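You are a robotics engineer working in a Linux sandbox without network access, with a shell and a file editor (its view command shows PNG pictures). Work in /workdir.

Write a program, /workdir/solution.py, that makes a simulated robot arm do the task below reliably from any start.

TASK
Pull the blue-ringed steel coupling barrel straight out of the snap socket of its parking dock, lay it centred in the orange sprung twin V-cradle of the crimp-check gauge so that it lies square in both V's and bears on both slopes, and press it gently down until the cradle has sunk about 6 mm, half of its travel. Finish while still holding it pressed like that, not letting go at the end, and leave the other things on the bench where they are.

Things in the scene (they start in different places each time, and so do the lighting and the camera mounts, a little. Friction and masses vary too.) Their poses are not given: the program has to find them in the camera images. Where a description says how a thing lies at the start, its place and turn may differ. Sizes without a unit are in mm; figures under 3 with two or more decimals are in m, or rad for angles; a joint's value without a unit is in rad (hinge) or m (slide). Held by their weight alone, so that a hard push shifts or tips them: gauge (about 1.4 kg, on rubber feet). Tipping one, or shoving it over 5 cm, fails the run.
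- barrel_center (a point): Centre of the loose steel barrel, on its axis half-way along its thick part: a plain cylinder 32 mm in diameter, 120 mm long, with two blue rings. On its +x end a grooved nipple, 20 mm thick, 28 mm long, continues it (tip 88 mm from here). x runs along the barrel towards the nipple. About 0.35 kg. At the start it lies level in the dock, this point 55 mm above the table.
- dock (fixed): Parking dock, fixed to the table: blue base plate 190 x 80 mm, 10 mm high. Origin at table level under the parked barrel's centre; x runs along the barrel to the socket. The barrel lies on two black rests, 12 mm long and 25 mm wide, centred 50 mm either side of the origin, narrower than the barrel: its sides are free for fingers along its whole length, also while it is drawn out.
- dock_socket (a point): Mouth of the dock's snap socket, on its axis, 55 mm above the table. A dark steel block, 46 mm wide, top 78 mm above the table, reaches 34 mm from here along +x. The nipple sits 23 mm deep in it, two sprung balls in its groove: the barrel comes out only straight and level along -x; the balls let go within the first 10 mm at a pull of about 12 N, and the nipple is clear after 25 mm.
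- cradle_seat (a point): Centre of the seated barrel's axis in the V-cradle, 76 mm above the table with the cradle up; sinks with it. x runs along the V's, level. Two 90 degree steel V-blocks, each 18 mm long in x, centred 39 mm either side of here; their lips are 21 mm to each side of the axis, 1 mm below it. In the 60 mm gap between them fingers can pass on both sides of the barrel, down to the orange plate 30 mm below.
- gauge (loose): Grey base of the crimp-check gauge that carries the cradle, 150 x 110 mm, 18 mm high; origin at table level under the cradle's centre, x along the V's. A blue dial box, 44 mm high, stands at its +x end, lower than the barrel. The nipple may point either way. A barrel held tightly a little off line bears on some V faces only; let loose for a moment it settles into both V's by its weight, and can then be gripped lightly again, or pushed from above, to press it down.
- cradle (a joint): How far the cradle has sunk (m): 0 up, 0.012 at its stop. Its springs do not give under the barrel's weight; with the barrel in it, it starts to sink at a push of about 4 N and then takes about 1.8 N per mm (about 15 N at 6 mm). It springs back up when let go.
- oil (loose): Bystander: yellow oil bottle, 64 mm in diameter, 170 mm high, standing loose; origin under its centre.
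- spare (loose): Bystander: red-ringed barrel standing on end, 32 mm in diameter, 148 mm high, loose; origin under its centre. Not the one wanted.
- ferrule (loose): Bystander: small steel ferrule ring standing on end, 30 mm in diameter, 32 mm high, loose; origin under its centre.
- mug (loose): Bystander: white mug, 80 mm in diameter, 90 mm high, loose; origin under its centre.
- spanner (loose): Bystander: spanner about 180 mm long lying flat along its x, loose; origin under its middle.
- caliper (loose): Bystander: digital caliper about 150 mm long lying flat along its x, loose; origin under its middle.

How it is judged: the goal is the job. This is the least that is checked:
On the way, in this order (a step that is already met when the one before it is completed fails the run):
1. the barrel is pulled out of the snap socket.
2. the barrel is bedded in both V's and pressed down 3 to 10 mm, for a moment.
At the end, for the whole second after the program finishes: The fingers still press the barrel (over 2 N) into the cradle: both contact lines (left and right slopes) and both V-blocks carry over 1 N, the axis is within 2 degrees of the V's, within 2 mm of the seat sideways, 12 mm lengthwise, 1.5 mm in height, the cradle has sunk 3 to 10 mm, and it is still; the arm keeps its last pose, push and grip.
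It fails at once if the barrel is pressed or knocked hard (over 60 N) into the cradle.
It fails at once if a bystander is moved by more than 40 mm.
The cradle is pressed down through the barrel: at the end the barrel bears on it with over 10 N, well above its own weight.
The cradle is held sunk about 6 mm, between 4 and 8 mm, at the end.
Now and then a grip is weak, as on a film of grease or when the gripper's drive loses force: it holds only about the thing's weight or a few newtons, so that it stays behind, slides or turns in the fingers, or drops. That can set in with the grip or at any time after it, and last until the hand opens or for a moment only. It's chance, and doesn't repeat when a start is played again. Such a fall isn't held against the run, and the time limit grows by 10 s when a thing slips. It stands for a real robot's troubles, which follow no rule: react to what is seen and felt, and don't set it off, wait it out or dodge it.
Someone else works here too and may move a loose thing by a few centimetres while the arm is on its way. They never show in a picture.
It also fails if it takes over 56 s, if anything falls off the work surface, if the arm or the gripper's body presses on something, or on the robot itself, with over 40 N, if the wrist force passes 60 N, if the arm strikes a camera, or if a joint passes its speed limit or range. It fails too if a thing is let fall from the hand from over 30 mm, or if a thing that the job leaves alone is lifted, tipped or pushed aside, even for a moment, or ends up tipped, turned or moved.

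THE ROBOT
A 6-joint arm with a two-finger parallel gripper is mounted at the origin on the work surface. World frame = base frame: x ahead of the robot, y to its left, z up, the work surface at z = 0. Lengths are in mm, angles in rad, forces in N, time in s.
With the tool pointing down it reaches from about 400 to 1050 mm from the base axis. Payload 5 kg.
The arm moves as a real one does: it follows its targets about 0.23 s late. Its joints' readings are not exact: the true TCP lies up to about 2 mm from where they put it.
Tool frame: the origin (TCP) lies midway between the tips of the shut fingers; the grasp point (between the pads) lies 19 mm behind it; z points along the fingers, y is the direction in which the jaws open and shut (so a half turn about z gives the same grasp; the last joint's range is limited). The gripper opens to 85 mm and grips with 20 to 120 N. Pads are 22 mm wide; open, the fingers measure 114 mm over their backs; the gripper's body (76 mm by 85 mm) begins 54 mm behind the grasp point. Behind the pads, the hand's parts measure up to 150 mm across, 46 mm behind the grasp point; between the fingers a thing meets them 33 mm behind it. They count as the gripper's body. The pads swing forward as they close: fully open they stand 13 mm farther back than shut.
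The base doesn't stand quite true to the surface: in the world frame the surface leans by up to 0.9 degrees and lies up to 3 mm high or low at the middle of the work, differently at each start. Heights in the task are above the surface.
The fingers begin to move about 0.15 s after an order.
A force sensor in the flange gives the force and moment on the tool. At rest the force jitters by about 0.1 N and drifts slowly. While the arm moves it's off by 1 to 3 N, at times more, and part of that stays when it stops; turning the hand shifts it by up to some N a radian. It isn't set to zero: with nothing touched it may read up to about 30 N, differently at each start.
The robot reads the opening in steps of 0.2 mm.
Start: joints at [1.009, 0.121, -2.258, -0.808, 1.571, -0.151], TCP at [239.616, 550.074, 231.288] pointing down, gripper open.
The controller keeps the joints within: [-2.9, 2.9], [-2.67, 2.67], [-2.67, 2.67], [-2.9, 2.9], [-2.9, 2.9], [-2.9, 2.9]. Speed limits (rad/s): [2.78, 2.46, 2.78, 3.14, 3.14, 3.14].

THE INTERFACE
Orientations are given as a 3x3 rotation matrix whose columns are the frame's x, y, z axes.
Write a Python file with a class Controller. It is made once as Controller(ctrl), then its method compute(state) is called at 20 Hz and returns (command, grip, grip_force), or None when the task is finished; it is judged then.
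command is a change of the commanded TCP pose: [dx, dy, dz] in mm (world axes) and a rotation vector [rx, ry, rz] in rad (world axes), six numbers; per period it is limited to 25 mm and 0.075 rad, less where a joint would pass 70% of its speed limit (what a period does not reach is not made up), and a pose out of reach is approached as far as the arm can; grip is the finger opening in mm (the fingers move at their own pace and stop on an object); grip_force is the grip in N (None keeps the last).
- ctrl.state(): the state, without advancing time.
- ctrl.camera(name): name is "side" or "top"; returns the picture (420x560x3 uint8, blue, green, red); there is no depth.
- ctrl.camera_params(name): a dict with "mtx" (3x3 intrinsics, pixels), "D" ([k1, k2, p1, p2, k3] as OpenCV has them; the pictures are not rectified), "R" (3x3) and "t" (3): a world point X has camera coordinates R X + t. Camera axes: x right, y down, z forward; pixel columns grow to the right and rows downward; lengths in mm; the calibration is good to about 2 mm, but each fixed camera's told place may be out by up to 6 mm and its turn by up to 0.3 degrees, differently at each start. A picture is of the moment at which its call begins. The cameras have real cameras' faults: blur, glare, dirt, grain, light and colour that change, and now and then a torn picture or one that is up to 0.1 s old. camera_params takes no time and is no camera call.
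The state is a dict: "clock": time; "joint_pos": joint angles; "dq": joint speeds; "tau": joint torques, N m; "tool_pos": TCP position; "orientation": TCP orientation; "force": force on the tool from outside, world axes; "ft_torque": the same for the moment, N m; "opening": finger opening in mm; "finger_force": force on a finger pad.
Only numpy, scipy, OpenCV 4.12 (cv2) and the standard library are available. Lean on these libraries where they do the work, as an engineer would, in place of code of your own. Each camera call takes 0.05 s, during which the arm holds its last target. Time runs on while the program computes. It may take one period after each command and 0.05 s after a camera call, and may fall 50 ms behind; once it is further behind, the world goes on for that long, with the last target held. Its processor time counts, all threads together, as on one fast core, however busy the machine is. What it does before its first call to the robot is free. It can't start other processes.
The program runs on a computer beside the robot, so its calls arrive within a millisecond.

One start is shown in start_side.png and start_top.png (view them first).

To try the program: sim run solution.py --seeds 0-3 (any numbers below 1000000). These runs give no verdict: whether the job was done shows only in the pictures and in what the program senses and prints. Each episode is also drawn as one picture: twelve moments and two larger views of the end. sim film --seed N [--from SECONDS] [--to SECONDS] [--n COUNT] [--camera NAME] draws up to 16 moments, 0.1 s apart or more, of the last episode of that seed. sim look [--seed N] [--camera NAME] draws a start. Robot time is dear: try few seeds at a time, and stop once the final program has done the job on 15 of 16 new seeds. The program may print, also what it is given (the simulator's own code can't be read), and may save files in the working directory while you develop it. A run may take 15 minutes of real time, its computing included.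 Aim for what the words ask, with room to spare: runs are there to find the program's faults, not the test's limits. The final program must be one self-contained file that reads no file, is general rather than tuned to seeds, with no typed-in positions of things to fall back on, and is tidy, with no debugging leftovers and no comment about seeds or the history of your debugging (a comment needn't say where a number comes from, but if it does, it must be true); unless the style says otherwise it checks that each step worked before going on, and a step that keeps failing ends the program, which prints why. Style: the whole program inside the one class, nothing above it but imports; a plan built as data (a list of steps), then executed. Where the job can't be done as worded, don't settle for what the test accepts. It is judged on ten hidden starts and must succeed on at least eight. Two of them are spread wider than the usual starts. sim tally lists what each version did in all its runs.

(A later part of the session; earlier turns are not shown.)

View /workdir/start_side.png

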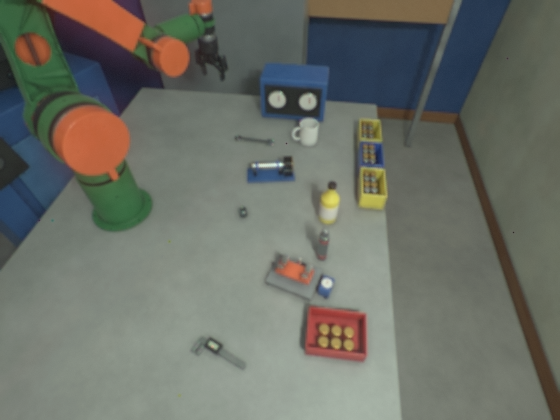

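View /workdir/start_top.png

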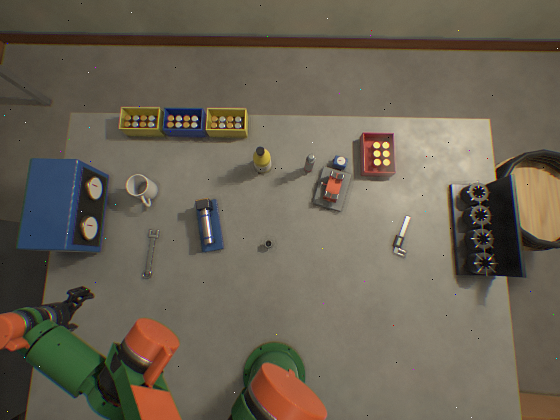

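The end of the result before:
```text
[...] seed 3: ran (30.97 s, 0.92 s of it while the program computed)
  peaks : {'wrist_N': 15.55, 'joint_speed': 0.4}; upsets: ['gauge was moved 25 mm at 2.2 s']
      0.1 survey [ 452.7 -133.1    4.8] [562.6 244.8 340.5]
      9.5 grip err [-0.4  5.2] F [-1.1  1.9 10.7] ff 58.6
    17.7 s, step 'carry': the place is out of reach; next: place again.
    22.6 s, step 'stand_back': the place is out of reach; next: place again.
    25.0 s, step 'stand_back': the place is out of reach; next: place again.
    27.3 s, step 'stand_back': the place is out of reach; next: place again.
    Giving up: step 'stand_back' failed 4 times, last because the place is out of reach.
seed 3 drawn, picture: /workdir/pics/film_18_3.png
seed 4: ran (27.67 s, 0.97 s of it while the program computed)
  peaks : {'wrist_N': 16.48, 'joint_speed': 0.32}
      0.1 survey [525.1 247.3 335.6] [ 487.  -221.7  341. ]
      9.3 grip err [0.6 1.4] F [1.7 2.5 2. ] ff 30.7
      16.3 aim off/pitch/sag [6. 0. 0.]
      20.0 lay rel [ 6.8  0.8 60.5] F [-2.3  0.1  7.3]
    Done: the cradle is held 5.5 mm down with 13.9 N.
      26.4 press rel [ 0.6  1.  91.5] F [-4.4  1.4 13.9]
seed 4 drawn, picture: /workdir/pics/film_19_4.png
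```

```bash
cd /workdir; cat > dev/pl.py <<'E'
import pickle,numpy as np,sys
np.set_printoptions(precision=1,suppress=True,linewidth=200,floatmode='fixed',sign=' ')
L,_=pickle.load(open('/workdir/data/run_%s.pkl'%sys.argv[1],'rb')); a,b,k=map(float,sys.argv[2:5])
for l in L[::int(k)]:
  if a<=l['clock']<=b: print('%5.2f %-6s'%(l['clock'],l['tag']),l['tool_pos'],l['A'].T@(l['p']-l['tool_pos']),l['F'],'%.0f %.1f %.1f'%(l['w'],l['opening'],l['finger_force']),*([' '.join('%.2f'%q for q in l['joint_pos'])] if len(sys.argv)>5 else []))
E
python3 dev/pl.py 3 9 27 10 j; echo; python3 dev/pl.py 4 7 14 4; echo; python3 dev/pl.py 2 18 31 4
```

```text
 9.22 grip   [ 458.7 -127.4   37.7] [-0.5 -0.1 -0.5] [-0.4  2.8 10.6] 0 30.2 58.6 -0.46 0.65 -2.59 -1.67 1.57 -0.55
 9.72 pull   [ 458.4 -127.2   37.7] [-3.2 -0.2 -0.1] [ 2.9  0.4  8.3] 0 30.2 58.5 -0.46 0.65 -2.59 -1.68 1.57 -0.55
10.22 pull   [ 453.5 -127.3   38.4] [-4.9 -0.5 -0.8] [ 7.9 -0.5 -3.2] 0 30.0 59.7 -0.47 0.65 -2.61 -1.69 1.57 -0.55
10.72 pull   [ 442.8 -128.4   37.9] [-6.7 -0.4 -0.4] [ 0.3  0.0 -1.7] 0 30.0 60.0 -0.48 0.66 -2.63 -1.72 1.57 -0.56
11.22 pull   [ 430.4 -129.6   37.9] [-4.3 -0.2 -0.5] [ 0.4 -0.2 -3.9] 0 30.0 59.6 -0.49 0.67 -2.66 -1.75 1.57 -0.58
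11.72 lift   [ 426.2 -129.7   39.1] [-0.1 -0.5  3.1] [ 0.2  0.0 -4.5] 0 30.0 59.6 -0.50 0.66 -2.67 -1.76 1.57 -0.58
12.22 carry  [ 426.2 -129.8   45.1] [-0.1 -0.4 23.2] [ 0.1  0.0 -4.6] 0 30.0 59.6 -0.50 0.63 -2.67 -1.73 1.57 -0.58
12.72 carry  [ 438.3 -134.1  109.6] [-11.7   5.0  52.5] [ 1.4  0.5 -4.0] 0 30.0 59.6 -0.50 0.28 -2.67 -1.38 1.57 -0.58
13.22 carry  [ 439.7 -134.5  190.1] [-9.5  8.7  4.9] [ 0.0 -0.5 -3.1] 0 30.0 59.7 -0.49 -0.09 -2.64 -0.99 1.57 -0.58
13.72 carry  [471.0 -95.2 190.0] [ 27.8  51.3   5.0] [-0.7 -0.8 -5.1] 0 30.0 59.7 -0.39 -0.04 -2.58 -0.96 1.57 -0.47
14.22 carry  [ 531.9    7.8  189.5] [ 18.0  67.0   5.5] [ 0.3 -1.5 -4.5] 0 30.0 59.7 -0.16 0.08 -2.45 -0.95 1.57 -0.25
14.72 carry  [ 567.9  135.3  189.1] [  2.3  78.0   5.9] [-0.1 -0.1 -3.6] 0 30.0 59.7 0.08 0.19 -2.32 -0.93 1.57 -0.02
15.22 carry  [ 573.6  240.2  189.1] [-10.5  10.9  -0.8] [ 0.1  0.5 -4.0] 0 30.0 59.7 0.25 0.26 -2.22 -0.91 1.57 0.15
15.72 carry  [ 574.4  245.6  155.1] [-11.8   5.6 -10.1] [ 1.2 -0.8 -4.6] 0 30.0 59.7 0.26 0.35 -2.23 -1.01 1.57 0.16
16.23 carry  [ 575.0  246.8  144.6] [-12.5   4.4   0.4] [-0.0 -0.3 -4.3] 0 30.0 59.7 0.26 0.38 -2.24 -1.05 1.57 0.16
16.73 carry  [ 574.3  246.7  142.5] [-0.4  0.2  0.1] [ 0.0  0.0 -4.2] 0 30.0 59.7 0.26 0.39 -2.24 -1.05 1.57 0.16
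17.23 carry  [ 577.9  245.2  140.9] [-15.2   6.3   4.1] [ 1.2 -0.1 -4.3] 0 30.0 59.7 0.26 0.39 -2.23 -1.04 1.57 0.16
17.73 stand_back [ 574.6  246.7  143.0] [-12.1   4.5   2.3] [ 1.0  0.1 -4.1] 0 30.0 59.7 0.26 0.39 -2.24 -1.05 1.57 0.16
18.23 stand_back [ 572.2  246.1  160.8] [-9.7  4.9 33.0] [ 1.0 -0.1 -4.6] 0 30.0 59.6 0.26 0.33 -2.23 -0.98 1.57 0.16
18.73 stand_back [ 569.0  255.8  190.2] [-29.8  57.8  10.0] [ 1.5 -1.4 -5.5] 0 30.0 59.7 0.28 0.26 -2.22 -0.90 1.57 0.17
19.23 stand_back [ 502.6  361.7  202.8] [-42.1  76.7   8.9] [-0.5 -1.0 -4.7] 0 30.0 59.6 0.48 0.23 -2.23 -0.88 1.57 0.24
19.73 stand_back [ 399.3  463.4  214.4] [-46.4  75.2   8.9] [ 1.5 -0.2 -3.4] 0 30.0 59.6 0.71 0.18 -2.24 -0.85 1.57 0.31
20.23 stand_back [ 280.1  535.3  225.8] [-26.1  34.5   5.0] [ 0.5  2.2 -4.5] 0 30.0 59.6 0.94 0.14 -2.25 -0.82 1.57 0.39
20.73 stand_back [ 253.4  545.7  227.8] [-9.4 11.1  3.0] [ 0.6  0.2 -3.7] 0 30.0 59.6 0.98 0.13 -2.25 -0.81 1.57 0.41
21.23 stand_back [ 251.7  546.4  228.2] [-8.4  9.6  2.6] [ 0.9  0.3 -3.8] 0 30.0 59.6 0.99 0.13 -2.25 -0.81 1.57 0.41
21.73 stand_back [ 253.3  545.6  227.9] [-2.8  3.8  0.9] [ 1.1  0.5 -2.7] 0 30.0 59.6 0.98 0.13 -2.25 -0.81 1.57 0.40
22.23 stand_back [ 253.4  546.9  228.6] [-10.1  10.1   2.2] [ 0.7  0.3 -3.9] 0 30.0 59.6 0.98 0.13 -2.25 -0.81 1.58 0.40
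22.73 stand_back [ 251.8  546.5  228.5] [-8.5  9.5  2.3] [ 0.9  0.3 -4.2] 0 30.0 59.6 0.99 0.13 -2.25 -0.81 1.57 0.41
23.23 stand_back [ 251.6  546.4  228.3] [-8.3  9.5  2.5] [ 1.5 -0.0 -3.8] 0 30.0 59.6 0.99 0.13 -2.25 -0.81 1.57 0.41
23.73 stand_back [ 251.6  546.4  228.3] [-8.3  9.5  2.5] [ 1.3  0.1 -3.9] 0 30.0 59.6 0.99 0.13 -2.25 -0.81 1.57 0.41
24.23 stand_back [ 259.1  543.1  225.2] [-10.8  14.2   5.0] [ 0.5  0.4 -4.4] 0 30.0 59.6 0.97 0.14 -2.25 -0.81 1.57 0.39
24.73 stand_back [ 252.1  546.8  228.9] [-9.0  9.4  1.9] [ 0.5  0.4 -4.5] 0 30.0 59.6 0.99 0.13 -2.25 -0.81 1.57 0.41
25.23 stand_back [ 251.7  546.5  228.5] [-8.5  9.5  2.3] [ 1.0  0.3 -4.6] 0 30.0 59.6 0.99 0.13 -2.25 -0.81 1.57 0.41
25.73 stand_back [ 251.6  546.4  228.3] [-8.3  9.5  2.5] [ 0.7  0.5 -4.6] 0 30.0 59.6 0.99 0.13 -2.25 -0.81 1.57 0.41
26.23 stand_back [ 251.6  546.4  228.3] [-8.3  9.5  2.5] [ 1.0  0.1 -4.6] 0 30.0 59.6 0.99 0.13 -2.25 -0.81 1.57 0.41
26.73 stand_back [ 258.3  544.0  225.5] [-12.6  15.2   5.3] [ 0.3 -0.6 -4.8] 0 30.0 59.6 0.98 0.14 -2.25 -0.81 1.57 0.40

 7.07 grip   [ 530.8  245.2   37.6] [-0.1 -0.4 -0.6] [ 0.2  0.0  0.2] 50 54.4 0.0
 7.27 grip   [ 530.8  245.2   37.6] [-0.1 -0.4 -0.6] [ 0.2  0.1  0.2] 45 49.6 0.0
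 7.47 grip   [ 530.8  245.2   37.6] [-0.1 -0.4 -0.6] [ 0.6  0.3 -0.3] 40 44.8 0.0
 7.67 grip   [ 530.8  245.2   37.6] [-0.1 -0.4 -0.6] [ 0.4  0.2 -0.1] 35 40.0 0.0
 7.87 grip   [ 530.8  245.2   37.5] [-0.1 -0.4 -0.5] [ 0.8  0.7 -0.2] 30 35.2 0.0
 8.07 grip   [ 531.1  245.3   37.8] [-0.3  0.0 -0.8] [-1.4  5.7  1.3] 34 31.5 19.8
 8.27 grip   [ 531.3  245.3   37.8] [-0.5  0.6 -0.8] [-0.9  2.6 -0.7] 34 34.0 0.6
 8.47 grip   [ 531.6  245.7   37.6] [-0.6  0.1 -0.6] [-0.4  1.2 -0.5] 0 34.0 0.0
 8.67 grip   [ 531.6  246.3   37.7] [-0.4 -0.4 -0.7] [ 0.5  1.2  2.4] 0 31.4 21.4
 8.87 grip   [ 531.6  246.4   37.7] [-0.3 -0.4 -0.6] [ 1.1  2.5  0.8] 0 31.4 21.1
 9.07 grip   [ 531.5  246.5   37.6] [-0.1 -0.4 -0.5] [ 1.8  2.0  2.2] 0 31.0 30.7
 9.27 grip   [ 531.4  246.5   37.6] [-0.1 -0.4 -0.4] [ 1.7  2.4  2.2] 0 31.0 30.7
 9.47 pull   [ 531.4  246.6   37.6] [-2.4 -0.4 -0.4] [ 0.6  0.3  9.7] 0 30.5 61.5
 9.67 pull   [ 530.9  247.5   37.6] [-4.0 -1.0 -0.3] [ 2.7  0.4  5.0] 0 30.5 58.8
 9.87 pull   [ 528.8  247.9   37.7] [-4.3 -0.5 -0.4] [15.5  2.8 -3.9] 0 30.4 59.5
10.07 pull   [ 526.6  248.7   37.8] [-5.7 -0.3 -0.5] [ 3.5  1.5 -0.5] 0 30.4 59.9
10.27 pull   [ 523.1  250.5   37.7] [-6.7 -0.4 -0.4] [ 3.1  1.3  2.5] 0 30.4 60.1
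10.47 pull   [ 518.3  252.5   37.7] [-6.6 -0.3 -0.4] [ 2.1  0.8  1.6] 0 30.4 60.0
10.67 pull   [ 513.4  255.1   37.5] [-6.0 -0.5 -0.2] [ 0.9  0.2 -1.7] 0 30.4 59.7
10.87 pull   [ 509.2  256.9   37.7] [-6.5 -0.4 -0.4] [-0.1  0.6 -1.9] 0 30.4 59.7
11.07 pull   [ 504.8  258.8   37.8] [-2.9 -0.4 -0.5] [ 0.6  0.7 -1.7] 0 30.4 59.7
11.27 lift   [ 502.7  259.8   37.8] [-0.6 -0.4  1.3] [ 0.3  0.6 -1.9] 0 30.4 59.7
11.47 lift   [ 502.4  259.9   39.0] [-0.2 -0.4  2.5] [-0.1  0.4 -3.5] 0 30.4 59.5
11.67 lift   [ 502.4  260.1   41.6] [-0.2 -0.5  2.3] [ 0.2  1.2 -4.8] 0 30.4 59.5
11.87 carry  [ 502.4  260.0   43.8] [-0.2 -0.5  4.7] [ 0.4  0.5 -4.3] 0 30.4 59.5
12.07 carry  [ 501.4  259.7   46.7] [  0.6   0.3  30.7] [ 0.0  0.8 -5.1] 0 30.4 59.5
12.27 carry  [ 500.5  259.4   66.4] [  1.3   0.9  48.7] [-0.1  0.9 -5.6] 0 30.4 59.5
12.47 carry  [ 502.5  260.1  103.8] [-0.3 -0.6 48.9] [-0.4  0.2 -3.8] 0 30.4 59.5
12.67 carry  [ 501.8  259.9  140.8] [ 0.2 -0.1 45.5] [ 0.1  1.0 -4.2] 0 30.4 59.5
12.87 carry  [ 502.1  259.9  176.1] [ 0.0 -0.3 18.9] [-0.6  1.1 -4.1] 0 30.4 59.5
13.07 carry  [ 502.8  260.2  194.6] [  9.3 -10.1   0.4] [-0.5  0.6 -3.2] 0 30.4 59.5
13.27 carry  [ 505.2  250.9  192.5] [ 35.4 -43.4   2.5] [-1.3  2.1 -3.1] 0 30.4 59.5
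13.47 carry  [ 520.5  214.0  193.0] [ 34.6 -65.3   2.0] [ 0.2  0.6 -3.8] 0 30.4 59.5
13.67 carry  [ 535.2  161.3  193.0] [ 22.6 -73.2   2.0] [-1.1  1.2 -3.2] 0 30.4 59.5
13.87 carry  [ 545.5  105.3  193.0] [  8.0 -76.2   2.0] [-0.5  0.0 -5.5] 0 30.4 59.5

18.17 lay    [ 670.3 -190.0   81.1] [ 0.2 -0.4 -1.1] [-0.0  0.3 -3.6] 0 30.4 59.7
18.37 lay    [ 670.7 -190.2   81.5] [-0.2 -0.4 -2.2] [-0.1 -0.0  0.2] 0 30.4 59.7
18.57 lay    [ 670.8 -190.2   80.9] [-0.4 -0.5 -4.4] [-0.2  0.2 -0.6] 0 30.4 59.7
18.77 lay    [ 670.5 -190.1   77.8] [-0.0 -0.4 -4.1] [ 0.2 -0.0 -0.6] 0 30.4 59.7
18.97 lay    [ 670.4 -190.1   74.8] [ 0.1 -0.4 -3.9] [-0.3  0.2 -0.7] 0 30.4 59.7
19.17 lay    [ 670.5 -190.2   72.3] [-0.1 -0.4 -4.2] [-0.4 -0.4 -0.4] 0 30.4 59.7
19.37 lay    [ 670.5 -190.2   69.5] [-0.0 -0.3 -4.2] [ 0.5 -0.7 -0.5] 0 30.4 59.7
19.57 lay    [ 670.5 -190.2   66.7] [-0.0 -0.3 -4.2] [-0.5 -0.5 -0.8] 0 30.4 59.7
19.77 lay    [ 670.5 -190.2   63.9] [-0.1 -0.3 -4.2] [ 0.7 -0.2 -0.3] 0 30.4 59.7
19.97 lay    [ 670.5 -190.2   61.1] [-0.1 -0.3 -4.2] [ 0.1  0.1 -1.3] 0 30.4 59.7
20.17 lay    [ 670.5 -190.2   58.3] [-0.1 -0.3 -4.2] [-0.2 -1.1 -0.6] 0 30.4 59.7
20.37 lay    [ 670.5 -190.2   55.5] [-0.1 -0.3 -4.2] [-0.3 -1.7 -0.0] 0 30.4 59.8
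20.57 lay    [ 670.7 -191.0   53.9] [-0.6 -0.6  0.7] [ 0.7 -3.6  7.5] 0 30.4 60.6
20.77 lay    [ 670.8 -191.1   54.8] [-0.7 -0.8 -0.5] [ 0.4 -1.2  0.6] 0 30.4 59.9
20.97 lay    [ 670.6 -191.3   55.2] [-0.7 -0.7 -2.8] [ 0.6 -0.8 -0.6] 0 30.4 59.7
21.17 lay    [ 670.7 -191.3   54.7] [-0.7 -0.5 -3.2] [-0.4  3.7  7.7] 0 30.4 60.6
21.37 lay    [ 670.2 -191.0   52.6] [-0.1  0.3 -0.6] [  3.4   5.7  10.3] 0 30.4 60.8
21.57 lay    [ 670.2 -191.0   52.4] [ 0.0  1.2  0.5] [  3.9   5.2  10.8] 0 30.4 60.9
21.77 lay    [ 670.1 -190.7   52.4] [ 0.3  1.0  1.5] [ 3.8 -2.8 10.8] 0 30.4 60.9
21.97 lay    [ 670.1 -190.7   53.2] [ 0.3  0.4  1.3] [ 0.8 -4.2  9.4] 0 30.4 60.8
22.17 lay    [ 670.2 -190.8   53.9] [ 0.2 -0.3  0.9] [-1.9 -4.1  8.0] 0 30.4 60.7
22.37 lay    [ 670.3 -190.8   54.7] [ 0.1 -0.8  0.3] [-1.5 -3.1  6.8] 0 30.4 60.5
22.57 lay    [ 670.3 -190.8   55.0] [ 0.1 -1.0 -1.9] [ 0.4 -1.3 -1.1] 0 30.4 59.7
22.77 lay    [ 670.5 -191.0   55.0] [-0.2 -1.2 -3.7] [ 0.4 -1.5 -0.3] 0 30.4 59.7
22.97 lay    [ 670.2 -191.1   52.9] [ 0.1 -0.4 -1.1] [  3.1   5.0  10.5] 0 30.4 60.9
23.17 lay    [ 670.0 -191.0   52.2] [ 0.3  0.4  0.8] [  3.6   5.3  12.0] 0 30.4 61.0
23.37 lay    [ 670.0 -190.9   52.3] [ 0.5  1.2  1.9] [  3.0   4.2  12.2] 0 30.4 61.0
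23.57 settle [ 670.1 -190.8   53.3] [ 0.5  1.1  1.4] [ 1.1 -2.4  9.8] 44 30.4 60.8
23.77 settle [ 670.0 -190.5   53.7] [ 0.7  0.9  0.9] [-0.3 -0.9  3.9] 44 43.2 0.0
23.97 settle [ 670.2 -189.8   54.1] [ 0.7  0.1  0.6] [-0.0 -0.7  3.3] 44 44.0 0.0
24.17 settle [ 670.9 -189.8   55.0] [ 0.2 -0.2  6.0] [ 0.5 -0.3  3.5] 44 44.0 0.0
24.37 settle [ 671.4 -189.9   59.3] [-0.3 -0.2 16.7] [ 0.2 -1.0  2.7] 44 44.0 0.0
24.57 settle [ 672.0 -190.1   73.1] [-0.9 -0.3 18.3] [ 0.6 -1.1  3.4] 44 44.0 0.0
24.77 settle [ 671.8 -190.0   88.4] [-0.7 -0.3 14.9] [-0.2 -0.4  2.7] 44 44.0 0.0
24.97 settle [ 671.8 -189.9  100.8] [-0.9 -0.4  4.1] [-0.0 -0.1  3.0] 0 44.0 0.0
25.17 settle [ 671.3 -189.7  104.6] [-4.7 -1.2 -1.0] [ 0.8 -0.3  2.5] 0 38.2 0.0
25.37 settle [ 667.4 -188.1  102.6] [-2.3 -1.4  0.4] [ 0.2 -0.9  3.2] 0 8.1 0.0
25.57 settle [ 665.2 -187.4  103.1] [-0.1 -1.1 -0.1] [ 0.0 -0.7  4.1] 0 0.0 0.0
25.92 press  [ 665.0 -188.0  103.4] [-0.1 -0.4 -0.4] [ 1.0 -0.8  3.4] 0 0.0 0.0
26.12 press  [ 664.9 -188.0  103.4] [-0.1 -0.4 -1.6] [ 0.1 -0.2  0.1] 0 0.0 0.0
26.32 press  [ 665.3 -188.2  103.7] [-0.5 -0.4 -3.5] [-0.4 -0.3 -0.6] 0 0.0 0.0
26.52 press  [ 665.0 -188.0  101.5] [-0.1 -0.4 -2.9] [-0.4 -0.3 -0.8] 0 0.0 0.0
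26.72 press  [ 664.7 -187.9   99.3] [ 0.2 -0.4 -2.3] [-0.5 -1.0 -0.1] 0 0.0 0.0
26.92 press  [ 664.6 -187.9   97.8] [ 0.2 -0.3 -2.4] [-0.8 -0.5  0.4] 0 0.0 0.0
27.12 press  [ 664.5 -187.9   96.1] [ 0.4 -0.3 -2.3] [-0.9 -0.4 -0.2] 0 0.0 0.0
27.32 press  [ 664.4 -187.8   94.4] [ 0.5 -0.3 -2.2] [-0.7  0.0  0.1] 0 0.0 0.0
27.52 press  [ 664.6 -187.9   93.0] [ 0.3 -0.3 -2.4] [-0.5 -0.0  0.1] 0 0.0 0.0
27.72 press  [ 664.9 -188.0   91.6] [ 0.0 -0.4 -2.6] [-0.6  0.5  0.5] 0 0.0 0.0
27.92 press  [ 665.0 -188.1   90.2] [-0.2 -0.4 -2.8] [-3.2 -0.2  4.7] 0 0.0 2.3
28.12 press  [ 665.1 -188.1   88.8] [-0.3 -0.4 -3.0] [-3.4  0.4  6.9] 0 0.0 3.6
28.32 press  [ 665.2 -188.2   87.4] [-0.5 -0.4 -2.4] [-4.3  0.1  9.6] 0 0.0 4.8
28.52 press  [ 665.3 -188.2   86.4] [-0.7 -0.4 -2.1] [-4.1  0.2 11.0] 0 0.0 5.5
28.72 press  [ 665.3 -188.2   85.9] [-0.9 -0.4 -2.0] [-4.2  0.0 12.0] 0 0.0 6.0
28.92 press  [ 665.4 -188.2   85.5] [-1.1 -0.3 -1.9] [-5.0  0.3 13.0] 0 0.0 6.3
29.12 press  [ 665.4 -188.2   85.3] [-1.3 -0.3 -2.0] [-5.0  0.4 13.2] 0 0.0 6.5
29.32 press  [ 665.5 -188.3   85.2] [-1.6 -0.3 -2.1] [-4.8 -0.1 13.2] 0 0.0 6.6
29.52 press  [ 665.6 -188.3   85.2] [-1.8 -0.3 -2.3] [-5.5 -0.2 13.4] 0 0.0 6.6
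29.72 press  [ 665.7 -188.3   85.1] [-2.1 -0.3 -2.4] [-5.6 -0.1 13.6] 0 0.0 6.6
29.92 press  [ 665.7 -188.4   85.2] [-2.2 -0.3 -2.4] [-5.5 -0.4 13.3] 0 0.0 6.6
30.12 press  [ 665.8 -188.4   85.1] [-2.2 -0.3 -2.4] [-6.0 -0.5 13.5] 0 0.0 6.6
```

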